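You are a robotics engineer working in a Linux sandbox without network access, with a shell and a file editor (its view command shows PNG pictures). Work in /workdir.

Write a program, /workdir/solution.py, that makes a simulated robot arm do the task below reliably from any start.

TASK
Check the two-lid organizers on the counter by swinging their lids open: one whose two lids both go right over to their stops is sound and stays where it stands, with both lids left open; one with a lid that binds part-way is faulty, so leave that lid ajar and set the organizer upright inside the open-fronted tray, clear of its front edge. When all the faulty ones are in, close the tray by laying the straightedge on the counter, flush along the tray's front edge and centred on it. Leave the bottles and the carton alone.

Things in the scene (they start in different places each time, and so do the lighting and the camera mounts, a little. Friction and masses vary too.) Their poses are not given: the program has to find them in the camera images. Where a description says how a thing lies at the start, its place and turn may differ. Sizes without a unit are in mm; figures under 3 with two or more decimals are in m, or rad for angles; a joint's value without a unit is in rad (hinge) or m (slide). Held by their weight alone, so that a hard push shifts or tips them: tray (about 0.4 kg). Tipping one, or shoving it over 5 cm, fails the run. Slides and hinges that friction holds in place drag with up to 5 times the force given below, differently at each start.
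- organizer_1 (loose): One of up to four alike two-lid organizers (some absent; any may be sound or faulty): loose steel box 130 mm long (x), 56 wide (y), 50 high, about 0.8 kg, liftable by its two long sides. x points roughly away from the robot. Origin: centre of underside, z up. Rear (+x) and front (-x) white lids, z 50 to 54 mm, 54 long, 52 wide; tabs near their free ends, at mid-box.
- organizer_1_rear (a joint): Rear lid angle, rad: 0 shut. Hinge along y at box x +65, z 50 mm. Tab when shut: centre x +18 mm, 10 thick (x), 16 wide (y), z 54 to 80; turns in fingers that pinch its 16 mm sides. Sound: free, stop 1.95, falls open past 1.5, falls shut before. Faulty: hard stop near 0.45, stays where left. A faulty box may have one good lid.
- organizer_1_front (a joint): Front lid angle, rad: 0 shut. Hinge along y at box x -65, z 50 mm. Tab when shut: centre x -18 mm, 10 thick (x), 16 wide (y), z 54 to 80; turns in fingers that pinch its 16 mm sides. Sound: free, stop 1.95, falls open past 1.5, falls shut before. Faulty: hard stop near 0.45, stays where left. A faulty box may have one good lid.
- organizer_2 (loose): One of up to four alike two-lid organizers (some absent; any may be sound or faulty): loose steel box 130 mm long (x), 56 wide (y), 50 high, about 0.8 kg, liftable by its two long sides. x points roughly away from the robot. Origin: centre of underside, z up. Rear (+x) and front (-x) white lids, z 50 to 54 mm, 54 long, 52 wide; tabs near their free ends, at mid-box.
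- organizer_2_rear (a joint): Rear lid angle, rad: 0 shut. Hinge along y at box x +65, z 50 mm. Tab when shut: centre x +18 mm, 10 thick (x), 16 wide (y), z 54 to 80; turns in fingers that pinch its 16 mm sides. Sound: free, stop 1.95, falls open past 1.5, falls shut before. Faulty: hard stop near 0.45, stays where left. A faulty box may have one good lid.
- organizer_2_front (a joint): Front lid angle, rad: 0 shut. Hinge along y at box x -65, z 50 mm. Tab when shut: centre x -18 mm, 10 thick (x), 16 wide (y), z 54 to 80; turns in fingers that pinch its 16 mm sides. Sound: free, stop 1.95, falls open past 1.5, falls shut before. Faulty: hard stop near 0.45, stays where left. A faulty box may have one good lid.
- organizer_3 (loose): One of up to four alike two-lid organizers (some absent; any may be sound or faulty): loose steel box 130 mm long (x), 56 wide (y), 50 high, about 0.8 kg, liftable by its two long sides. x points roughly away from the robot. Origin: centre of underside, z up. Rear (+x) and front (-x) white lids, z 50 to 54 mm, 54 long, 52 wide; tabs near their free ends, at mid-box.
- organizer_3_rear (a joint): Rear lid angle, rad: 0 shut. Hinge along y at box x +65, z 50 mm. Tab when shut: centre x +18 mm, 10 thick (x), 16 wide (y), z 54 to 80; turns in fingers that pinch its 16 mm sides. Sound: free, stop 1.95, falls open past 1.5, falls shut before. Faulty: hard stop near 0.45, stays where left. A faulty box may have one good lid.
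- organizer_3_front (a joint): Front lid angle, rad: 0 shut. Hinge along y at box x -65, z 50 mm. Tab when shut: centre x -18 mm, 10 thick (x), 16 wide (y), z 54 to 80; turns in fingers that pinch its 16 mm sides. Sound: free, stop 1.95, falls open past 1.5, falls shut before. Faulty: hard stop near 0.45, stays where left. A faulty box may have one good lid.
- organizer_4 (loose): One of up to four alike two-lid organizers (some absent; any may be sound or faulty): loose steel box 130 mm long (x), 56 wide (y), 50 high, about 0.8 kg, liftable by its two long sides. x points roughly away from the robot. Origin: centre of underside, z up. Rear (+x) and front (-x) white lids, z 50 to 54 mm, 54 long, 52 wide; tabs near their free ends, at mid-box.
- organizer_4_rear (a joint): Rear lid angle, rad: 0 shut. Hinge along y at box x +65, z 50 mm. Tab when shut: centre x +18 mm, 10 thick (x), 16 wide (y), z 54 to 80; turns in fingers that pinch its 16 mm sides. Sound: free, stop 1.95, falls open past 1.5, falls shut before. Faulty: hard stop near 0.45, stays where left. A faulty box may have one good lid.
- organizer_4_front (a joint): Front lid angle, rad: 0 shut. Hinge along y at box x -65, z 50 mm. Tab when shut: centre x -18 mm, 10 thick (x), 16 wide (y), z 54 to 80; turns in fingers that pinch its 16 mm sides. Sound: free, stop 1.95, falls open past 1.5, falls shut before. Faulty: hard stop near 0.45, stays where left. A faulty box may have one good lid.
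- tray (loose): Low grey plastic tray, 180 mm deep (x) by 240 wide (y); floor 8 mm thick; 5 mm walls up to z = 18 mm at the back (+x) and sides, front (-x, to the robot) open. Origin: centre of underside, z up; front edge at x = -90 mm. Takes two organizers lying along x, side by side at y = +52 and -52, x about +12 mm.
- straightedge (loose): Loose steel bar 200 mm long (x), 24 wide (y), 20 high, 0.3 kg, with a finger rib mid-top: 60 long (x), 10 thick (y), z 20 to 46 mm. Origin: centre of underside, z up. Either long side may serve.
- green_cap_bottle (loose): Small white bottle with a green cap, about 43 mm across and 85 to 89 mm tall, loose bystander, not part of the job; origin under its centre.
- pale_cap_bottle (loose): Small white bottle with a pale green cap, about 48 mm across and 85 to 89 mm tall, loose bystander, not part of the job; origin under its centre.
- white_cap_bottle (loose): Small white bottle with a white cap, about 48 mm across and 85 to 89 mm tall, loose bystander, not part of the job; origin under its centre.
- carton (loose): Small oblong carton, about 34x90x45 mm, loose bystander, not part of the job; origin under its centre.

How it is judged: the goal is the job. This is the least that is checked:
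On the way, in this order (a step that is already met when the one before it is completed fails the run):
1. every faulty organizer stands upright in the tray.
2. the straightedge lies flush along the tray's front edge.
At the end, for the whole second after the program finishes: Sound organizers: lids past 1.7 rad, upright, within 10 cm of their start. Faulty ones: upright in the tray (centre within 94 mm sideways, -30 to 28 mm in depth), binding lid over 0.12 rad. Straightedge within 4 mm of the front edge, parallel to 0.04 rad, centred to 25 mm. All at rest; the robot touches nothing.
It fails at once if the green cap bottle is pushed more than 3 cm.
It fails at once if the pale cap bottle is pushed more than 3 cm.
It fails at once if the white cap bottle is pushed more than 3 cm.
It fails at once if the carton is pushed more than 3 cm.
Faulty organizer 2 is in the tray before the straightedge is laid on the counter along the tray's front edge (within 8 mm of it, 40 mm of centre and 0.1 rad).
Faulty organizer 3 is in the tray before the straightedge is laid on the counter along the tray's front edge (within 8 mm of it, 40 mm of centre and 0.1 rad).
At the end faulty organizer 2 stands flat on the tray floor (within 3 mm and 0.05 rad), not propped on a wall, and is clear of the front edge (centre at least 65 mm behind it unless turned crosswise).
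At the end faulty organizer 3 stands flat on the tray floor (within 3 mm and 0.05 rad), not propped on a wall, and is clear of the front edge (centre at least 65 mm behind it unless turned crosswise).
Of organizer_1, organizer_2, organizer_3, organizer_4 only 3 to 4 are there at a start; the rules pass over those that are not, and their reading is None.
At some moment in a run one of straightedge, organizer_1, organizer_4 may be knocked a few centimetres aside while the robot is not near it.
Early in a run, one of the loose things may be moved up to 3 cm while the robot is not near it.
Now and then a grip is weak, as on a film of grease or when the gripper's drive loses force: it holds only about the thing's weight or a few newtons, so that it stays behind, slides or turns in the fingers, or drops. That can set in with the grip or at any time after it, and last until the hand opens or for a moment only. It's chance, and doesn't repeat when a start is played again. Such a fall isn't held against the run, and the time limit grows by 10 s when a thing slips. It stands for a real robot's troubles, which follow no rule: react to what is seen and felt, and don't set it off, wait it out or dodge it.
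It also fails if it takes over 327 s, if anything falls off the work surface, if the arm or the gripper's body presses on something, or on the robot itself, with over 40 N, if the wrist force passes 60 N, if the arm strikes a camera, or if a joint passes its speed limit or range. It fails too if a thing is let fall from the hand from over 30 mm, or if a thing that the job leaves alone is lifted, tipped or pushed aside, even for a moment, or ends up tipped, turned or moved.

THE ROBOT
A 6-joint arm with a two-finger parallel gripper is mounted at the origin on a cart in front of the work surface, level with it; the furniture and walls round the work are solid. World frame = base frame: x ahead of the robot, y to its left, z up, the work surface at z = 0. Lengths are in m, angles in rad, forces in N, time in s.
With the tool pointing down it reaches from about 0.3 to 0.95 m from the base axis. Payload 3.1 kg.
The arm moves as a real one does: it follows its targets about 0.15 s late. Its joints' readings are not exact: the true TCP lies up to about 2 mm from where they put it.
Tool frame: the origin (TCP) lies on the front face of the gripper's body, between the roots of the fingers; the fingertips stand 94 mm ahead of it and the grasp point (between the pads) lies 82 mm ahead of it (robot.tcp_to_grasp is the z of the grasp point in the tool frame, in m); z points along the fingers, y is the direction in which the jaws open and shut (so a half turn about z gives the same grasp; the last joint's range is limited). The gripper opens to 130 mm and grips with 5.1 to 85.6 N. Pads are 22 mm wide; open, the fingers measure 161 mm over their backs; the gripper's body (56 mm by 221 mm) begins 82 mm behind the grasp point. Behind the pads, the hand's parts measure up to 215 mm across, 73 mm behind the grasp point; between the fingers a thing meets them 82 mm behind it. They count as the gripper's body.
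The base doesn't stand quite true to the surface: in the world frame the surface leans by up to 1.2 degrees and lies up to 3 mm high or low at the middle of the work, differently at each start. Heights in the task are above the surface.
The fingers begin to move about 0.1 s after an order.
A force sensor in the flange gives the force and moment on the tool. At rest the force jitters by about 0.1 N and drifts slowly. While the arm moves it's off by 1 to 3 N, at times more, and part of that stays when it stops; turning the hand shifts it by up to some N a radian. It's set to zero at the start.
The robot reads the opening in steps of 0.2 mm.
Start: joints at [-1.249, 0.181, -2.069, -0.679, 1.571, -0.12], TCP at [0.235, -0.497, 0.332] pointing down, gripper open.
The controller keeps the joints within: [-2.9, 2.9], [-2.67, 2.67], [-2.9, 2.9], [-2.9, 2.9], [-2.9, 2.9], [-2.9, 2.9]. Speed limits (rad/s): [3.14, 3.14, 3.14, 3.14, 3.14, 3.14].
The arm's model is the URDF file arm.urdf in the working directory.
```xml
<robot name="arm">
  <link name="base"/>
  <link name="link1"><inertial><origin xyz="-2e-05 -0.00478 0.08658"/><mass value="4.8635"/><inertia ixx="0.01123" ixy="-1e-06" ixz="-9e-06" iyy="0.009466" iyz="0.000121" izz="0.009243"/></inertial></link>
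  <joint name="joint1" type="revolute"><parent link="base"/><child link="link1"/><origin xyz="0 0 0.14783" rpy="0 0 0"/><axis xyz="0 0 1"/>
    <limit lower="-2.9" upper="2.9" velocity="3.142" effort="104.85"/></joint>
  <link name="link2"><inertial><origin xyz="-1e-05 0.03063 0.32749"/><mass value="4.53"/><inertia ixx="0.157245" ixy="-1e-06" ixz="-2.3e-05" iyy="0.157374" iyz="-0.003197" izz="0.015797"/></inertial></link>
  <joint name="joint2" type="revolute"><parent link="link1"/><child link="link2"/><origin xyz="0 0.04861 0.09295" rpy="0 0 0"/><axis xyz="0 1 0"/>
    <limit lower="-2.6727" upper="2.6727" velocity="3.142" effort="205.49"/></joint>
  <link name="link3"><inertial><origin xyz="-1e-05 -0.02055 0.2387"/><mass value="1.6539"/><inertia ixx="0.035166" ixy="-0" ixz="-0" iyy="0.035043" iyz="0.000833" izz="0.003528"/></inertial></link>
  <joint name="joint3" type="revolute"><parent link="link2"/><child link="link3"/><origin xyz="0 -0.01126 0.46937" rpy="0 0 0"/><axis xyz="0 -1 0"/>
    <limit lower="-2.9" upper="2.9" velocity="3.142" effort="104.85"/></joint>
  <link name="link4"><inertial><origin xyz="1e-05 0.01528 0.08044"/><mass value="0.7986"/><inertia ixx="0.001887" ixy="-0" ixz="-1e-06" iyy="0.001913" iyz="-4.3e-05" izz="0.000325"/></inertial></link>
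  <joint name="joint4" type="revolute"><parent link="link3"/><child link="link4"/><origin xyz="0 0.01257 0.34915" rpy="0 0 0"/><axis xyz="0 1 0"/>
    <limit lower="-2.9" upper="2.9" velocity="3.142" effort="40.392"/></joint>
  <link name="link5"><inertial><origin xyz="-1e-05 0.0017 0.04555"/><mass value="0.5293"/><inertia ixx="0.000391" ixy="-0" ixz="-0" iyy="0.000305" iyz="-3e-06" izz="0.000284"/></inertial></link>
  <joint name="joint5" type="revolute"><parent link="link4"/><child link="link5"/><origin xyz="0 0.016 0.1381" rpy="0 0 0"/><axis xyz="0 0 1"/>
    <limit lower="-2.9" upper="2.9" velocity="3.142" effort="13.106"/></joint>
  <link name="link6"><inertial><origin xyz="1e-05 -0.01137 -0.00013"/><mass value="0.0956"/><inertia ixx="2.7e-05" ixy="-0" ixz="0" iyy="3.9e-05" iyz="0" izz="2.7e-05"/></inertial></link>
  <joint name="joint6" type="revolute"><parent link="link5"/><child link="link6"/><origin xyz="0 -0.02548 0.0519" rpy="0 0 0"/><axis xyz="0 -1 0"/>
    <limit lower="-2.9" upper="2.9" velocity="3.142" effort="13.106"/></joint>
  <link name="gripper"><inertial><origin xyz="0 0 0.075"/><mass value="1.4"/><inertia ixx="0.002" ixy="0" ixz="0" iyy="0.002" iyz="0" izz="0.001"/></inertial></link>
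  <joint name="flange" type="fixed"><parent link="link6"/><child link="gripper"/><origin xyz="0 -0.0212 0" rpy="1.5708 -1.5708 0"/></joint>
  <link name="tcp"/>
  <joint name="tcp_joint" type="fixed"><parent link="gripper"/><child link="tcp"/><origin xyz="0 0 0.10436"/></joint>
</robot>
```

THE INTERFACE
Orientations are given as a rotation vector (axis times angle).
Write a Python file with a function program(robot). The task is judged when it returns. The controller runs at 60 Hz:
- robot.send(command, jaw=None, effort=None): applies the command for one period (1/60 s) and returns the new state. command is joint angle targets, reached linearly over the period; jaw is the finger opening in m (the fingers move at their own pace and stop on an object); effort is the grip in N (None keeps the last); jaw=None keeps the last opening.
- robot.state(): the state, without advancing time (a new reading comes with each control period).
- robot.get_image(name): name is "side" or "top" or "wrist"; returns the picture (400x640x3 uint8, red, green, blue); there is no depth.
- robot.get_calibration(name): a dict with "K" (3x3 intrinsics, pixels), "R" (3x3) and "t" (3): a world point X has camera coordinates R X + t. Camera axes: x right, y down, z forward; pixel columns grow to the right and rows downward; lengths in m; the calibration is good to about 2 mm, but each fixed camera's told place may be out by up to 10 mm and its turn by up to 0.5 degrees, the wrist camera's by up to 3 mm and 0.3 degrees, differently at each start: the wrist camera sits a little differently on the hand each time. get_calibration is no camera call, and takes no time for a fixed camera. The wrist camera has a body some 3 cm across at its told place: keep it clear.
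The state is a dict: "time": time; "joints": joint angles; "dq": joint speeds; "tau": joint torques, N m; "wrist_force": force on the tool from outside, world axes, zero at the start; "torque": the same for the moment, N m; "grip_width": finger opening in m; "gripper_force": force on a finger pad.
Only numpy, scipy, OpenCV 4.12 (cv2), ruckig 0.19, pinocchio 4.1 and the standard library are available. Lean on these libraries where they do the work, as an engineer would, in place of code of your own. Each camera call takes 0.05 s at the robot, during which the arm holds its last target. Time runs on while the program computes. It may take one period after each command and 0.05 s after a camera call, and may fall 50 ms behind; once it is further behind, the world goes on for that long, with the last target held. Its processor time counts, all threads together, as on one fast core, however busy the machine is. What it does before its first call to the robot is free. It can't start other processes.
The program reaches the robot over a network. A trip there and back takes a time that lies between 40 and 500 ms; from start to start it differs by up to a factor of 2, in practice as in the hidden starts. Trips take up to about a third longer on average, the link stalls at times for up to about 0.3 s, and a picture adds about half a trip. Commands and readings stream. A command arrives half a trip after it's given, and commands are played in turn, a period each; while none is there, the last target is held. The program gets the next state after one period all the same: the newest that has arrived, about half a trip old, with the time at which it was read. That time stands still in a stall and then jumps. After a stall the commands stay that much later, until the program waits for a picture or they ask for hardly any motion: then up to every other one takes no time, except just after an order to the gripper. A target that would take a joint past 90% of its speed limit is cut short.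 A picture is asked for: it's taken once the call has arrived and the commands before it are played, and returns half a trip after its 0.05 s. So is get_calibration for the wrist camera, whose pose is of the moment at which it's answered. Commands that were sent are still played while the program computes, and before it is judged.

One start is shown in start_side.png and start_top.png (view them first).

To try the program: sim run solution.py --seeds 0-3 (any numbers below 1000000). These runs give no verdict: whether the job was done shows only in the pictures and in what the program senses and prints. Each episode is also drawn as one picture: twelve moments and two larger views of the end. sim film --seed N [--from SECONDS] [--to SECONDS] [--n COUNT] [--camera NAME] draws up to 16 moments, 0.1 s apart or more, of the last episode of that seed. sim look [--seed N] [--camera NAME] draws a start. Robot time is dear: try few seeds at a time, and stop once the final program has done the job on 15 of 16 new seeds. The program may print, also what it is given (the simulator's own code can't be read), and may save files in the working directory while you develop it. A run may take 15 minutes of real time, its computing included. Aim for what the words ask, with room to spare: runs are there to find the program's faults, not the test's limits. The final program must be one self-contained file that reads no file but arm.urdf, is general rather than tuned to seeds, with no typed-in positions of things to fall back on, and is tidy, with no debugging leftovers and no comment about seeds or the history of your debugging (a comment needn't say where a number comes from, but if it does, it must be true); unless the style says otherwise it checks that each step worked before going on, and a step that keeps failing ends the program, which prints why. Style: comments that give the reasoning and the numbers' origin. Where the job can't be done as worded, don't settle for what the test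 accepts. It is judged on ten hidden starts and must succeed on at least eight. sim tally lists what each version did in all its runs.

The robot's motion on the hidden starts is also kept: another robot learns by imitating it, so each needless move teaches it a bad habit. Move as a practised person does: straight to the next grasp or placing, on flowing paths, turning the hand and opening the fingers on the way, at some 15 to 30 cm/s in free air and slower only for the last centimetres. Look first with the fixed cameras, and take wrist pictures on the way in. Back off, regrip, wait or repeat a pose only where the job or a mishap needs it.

View /workdir/start_side.png

View /workdir/start_top.png

```bash
cd /workdir; ls -la; sim --help; sim run --help; sim look --help; sim film --help; nproc; python3 -V
```

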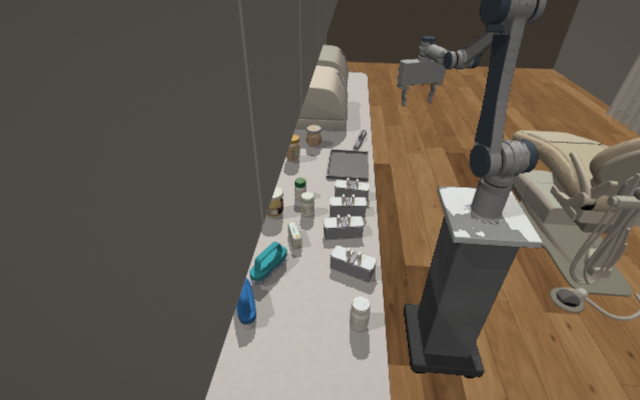

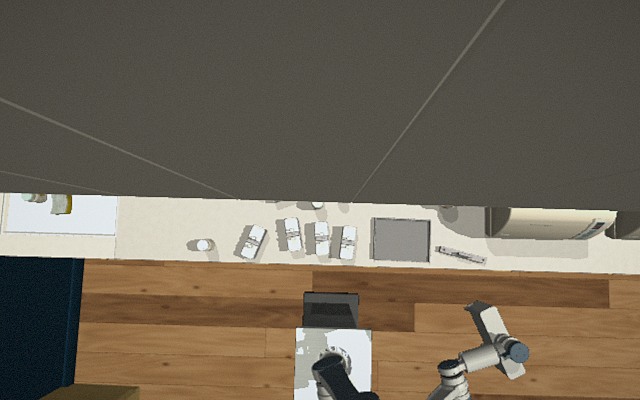

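```text
total 700
drwxr-xr-x  3 agent agent   4096 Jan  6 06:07 .
drwxr-xr-x 23 root  root    4096 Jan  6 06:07 ..
-rw-r--r--  1 agent agent   3044 Jan  1  1970 arm.urdf
drwxr-xr-x  2 agent agent   4096 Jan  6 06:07 pics
-rw-r--r--  1 agent agent 273954 Jan  1  1970 start_side.png
-rw-r--r--  1 agent agent 425620 Jan  1  1970 start_top.png
usage: sim [-h] {run,look,film,tally} ...

positional arguments:
  {run,look,film,tally}

options:
  -h, --help            show this help message and exit
usage: sim run [-h] [--seeds SEEDS] [--film] program

positional arguments:
  program

options:
  -h, --help     show this help message and exit
  --seeds SEEDS
  --film
usage: sim look [-h] [--seed SEED] [--camera CAMERA]

options:
  -h, --help       show this help message and exit
  --seed SEED
  --camera CAMERA
usage: sim film [-h] [--seed SEED] [--from START] [--to STOP] [--n N]
                [--camera CAMERA]

options:
  -h, --help       show this help message and exit
  --seed SEED
  --from START
  --to STOP
  --n N
  --camera CAMERA
4
Python 3.13.15
```

```bash
cd /workdir; cat arm.urdf | head -5; ls pics; for s in 0 1 2 3 4 5; do sim look --seed $s --camera top; done; sim look --seed 0 --camera wrist; sim look --seed 0; sim tally; python3 -c "import cv2,scipy,ruckig,pinocchio,numpy;print(numpy.__version__,scipy.__version__)"; python3 -c "import matplotlib"
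```

```text
<robot name="arm">
  <link name="base"/>
  <link name="link1"><inertial><origin xyz="-2e-05 -0.00478 0.08658"/><mass value="4.8635"/><inertia ixx="0.01123" ixy="-1e-06" ixz="-9e-06" iyy="0.009466" iyz="0.000121" izz="0.009243"/></inertial></link>
  <joint name="joint1" type="revolute"><parent link="base"/><child link="link1"/><origin xyz="0 0 0.14783" rpy="0 0 0"/><axis xyz="0 0 1"/>
    <limit lower="-2.9" upper="2.9" velocity="3.142" effort="104.85"/></joint>
picture: /workdir/pics/look_1.png
picture: /workdir/pics/look_2.png
picture: /workdir/pics/look_3.png
picture: /workdir/pics/look_4.png
picture: /workdir/pics/look_5.png
picture: /workdir/pics/look_6.png
picture: /workdir/pics/look_7.png
picture: /workdir/pics/look_8.png
no runs yet
2.3.5 1.16.1
Traceback (most recent call last):
  File "<string>", line 1, in <module>
    import matplotlib
ModuleNotFoundError: No module named 'matplotlib'
```

```bash
cd /workdir; python3 -c "
import cv2,numpy as np
ims=[cv2.imread(f'pics/look_{i}.png') for i in range(1,9)]
print([i.shape for i in ims])
cv2.imwrite('m.png',np.vstack([cv2.resize(i[180:290,140:540],None,fx=3,fy=3,interpolation=cv2.INTER_CUBIC) for i in ims[:6]]))
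"
```

View /workdir/m.png

View /workdir/pics/look_7.png

View /workdir/pics/look_8.png

```text
[(400, 640, 3), (400, 640, 3), (400, 640, 3), (400, 640, 3), (400, 640, 3), (400, 640, 3), (400, 640, 3), (400, 640, 3)]
```

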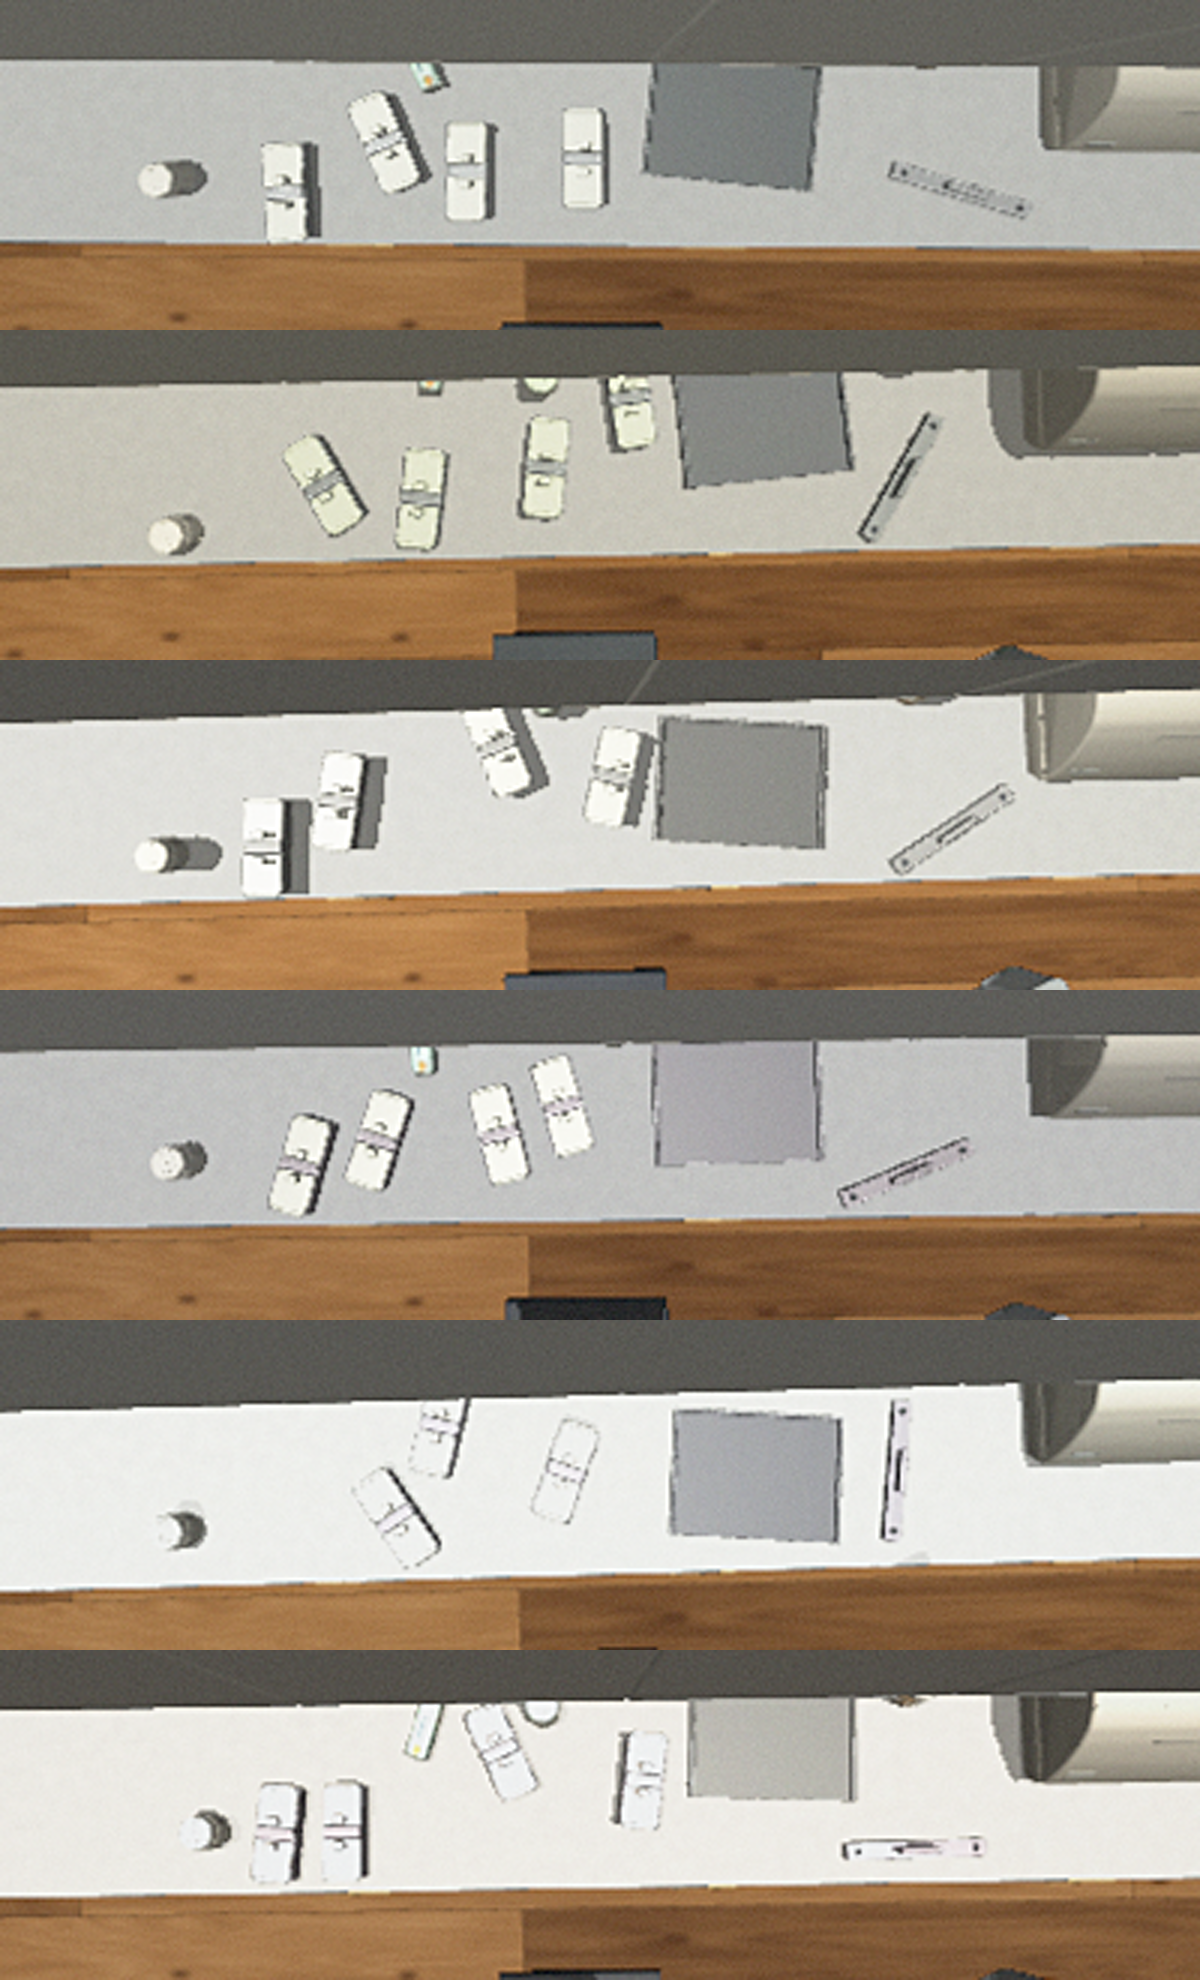

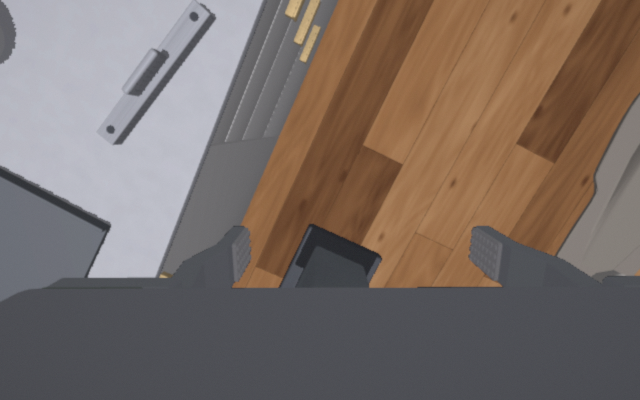

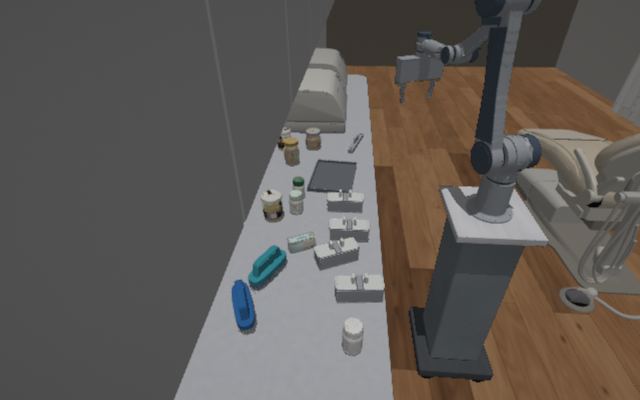

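```bash
cd /workdir; mkdir -p d; cat > p0.py <<'E'
import numpy as np, pickle, time, os
def program(robot):
    np.set_printoptions(precision=4,suppress=True)
    print(robot.state(), robot.tcp_to_grasp, [a for a in dir(robot) if not a.startswith('_')])
    D={}
    for n in ('side','top','wrist'):
        c=robot.get_calibration(n); t0=robot.state()['time']
        im=robot.get_image(n); print(n,c,-np.array(c['R']).T@c['t'],t0,robot.state()['time'])
        D[n]=(im,c)
    D['s']=robot.state()
    pickle.dump(D,open('d/p0.pkl','wb'))
E
sim run p0.py --seeds 0
```

```text
seed 0: ran (2.06 s)
  peaks (forces smoothed over 0.04 s; joint_speed as a share of its limit): {'wrist_N': 0.02, 'joint_speed': 0.0}
  printed:
    {'time': 0.0, 'joints': array([-1.2476,  0.1848, -2.0694, -0.6767,  1.5707, -0.1201]), 'dq': array([ 0.0019, -0.0012, -0.0034, -0.0017, -0.0032, -0.0001]), 'tau': array([ -0.1152, -21.7096,  18.6008,  -4.4417,  -0.0001,   0.0014]), 'wrist_force': array([0., 0., 0.]), 'torque': array([-0.0001, -0.0009,  0.0005]), 'gripper_force': 0.0, 'grip_width': 0.130455} 0.0821 ['Unreachable', 'get_calibration', 'get_image', 'send', 'state', 'tcp_to_grasp']
    side {'K': array([[356.4213,   0.    , 319.0705],
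           [  0.    , 356.4213, 192.0899],
           [  0.    ,   0.    ,   1.    ]]), 'R': array([[-0.9964, -0.0846, -0.0085],
           [-0.042 ,  0.577 , -0.8157],
           [ 0.0739, -0.8124, -0.5784]]), 't': array([0.6335, 0.0593, 1.3399])} [0.5346 1.1079 0.8288] 0.0 0.1583
    top {'K': array([[356.768 ,   0.    , 325.8258],
           [  0.    , 356.768 , 205.8108],
           [  0.    ,   0.    ,   1.    ]]), 'R': array([[-0.0002, -0.9999, -0.01  ],
           [-0.9981,  0.0008, -0.0622],
           [ 0.0622,  0.01  , -0.998 ]]), 't': array([0.0569, 0.657 , 1.506 ])} [0.5621 0.0413 1.5444] 0.1583 0.375
    wrist {'K': array([[313.212 ,   0.    , 322.7973],
           [  0.    , 313.212 , 199.2188],
           [  0.    ,   0.    ,   1.    ]]), 'R': array([[-0.9033, -0.429 , -0.001 ],
           [-0.4179,  0.8795,  0.2277],
           [-0.0968,  0.2061, -0.9737]]), 't': array([0.0218, 0.5053, 0.5436])} [ 0.2835 -0.547   0.4143] 0.4917 0.7
1 run
```

```bash
cd /workdir; cat > a0.py <<'E'
import numpy as np, pickle, pinocchio as pin, cv2
np.set_printoptions(precision=4,suppress=True)
D=pickle.load(open('d/p0.pkl','rb'))
m=pin.buildModelFromUrdf('arm.urdf'); d=m.createData()
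q=D['s']['joints']; pin.framesForwardKinematics(m,d,q)
T=d.oMf[m.getFrameId('tcp')]; print(T)
for i in range(1,7): print(i,d.oMi[i].translation)
c=D['wrist'][1]; Rc=c['R'].T; pc=-Rc@c['t']
print(T.rotation.T@Rc, T.rotation.T@(pc-T.translation))
def ray(c,u,v):
    return -c['R'].T@c['t'], c['R'].T@np.linalg.inv(c['K'])@[u,v,1]
def hit(c,u,v,z=0):
    o,r=ray(c,u,v); return o+r*(z-o[2])/r[2]
c=D['top'][1]
for p in [(140,260),(500,263),(200,200),(450,201),(490,229),(192,240)]: print(p,hit(c,*p))
c=D['side'][1]
for p in [(205,399),(290,130),(390,399),(370,100),(243,222),(288,100),(346,128),(290,129)]: print(p,hit(c,*p))
cv2.imwrite('m.png',cv2.resize(D['side'][0][:,:,::-1],None,fx=3,fy=3,interpolation=cv2.INTER_CUBIC)[:,400:1500])
E
python3 a0.py
```

View /workdir/m.png

```text
  R =
     0.42888    -0.903359  -0.00215385
   -0.903338    -0.428885   0.00622385
 -0.00654612 -0.000723633    -0.999978
  p =  0.235902 -0.496813  0.329424

1 [0.     0.     0.1478]
2 [0.0461 0.0154 0.2408]
3 [ 0.0628 -0.0699  0.7022]
4 [ 0.1607 -0.3227  0.4817]
5 [ 0.2197 -0.4485  0.4808]
6 [ 0.2362 -0.4976  0.455 ]
[[ 0.0001 -0.9752 -0.2213]
 [ 1.      0.0002 -0.0002]
 [ 0.0003 -0.2213  0.9752]] [ 0.0652 -0.0215 -0.0853]
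(140, 260) [0.4245 0.8595 0.    ]
(500, 263) [ 0.4129 -0.6876  0.    ]
(200, 200) [0.6841 0.6051 0.    ]
(450, 201) [ 0.6788 -0.4804  0.    ]
(490, 229) [ 0.5579 -0.6492  0.    ]
(192, 240) [0.5105 0.6361 0.    ]
(205, 399) [0.8257 0.7522 0.    ]
(290, 130) [ 0.8439 -0.6157  0.    ]
(390, 399) [0.4176 0.7191 0.    ]
(370, 100) [ 0.4053 -1.0794  0.    ]
(243, 222) [0.8984 0.1495 0.    ]
(288, 100) [ 0.9224 -1.0471  0.    ]
(346, 128) [ 0.5466 -0.6603  0.    ]
(290, 129) [ 0.8457 -0.6279  0.    ]
```

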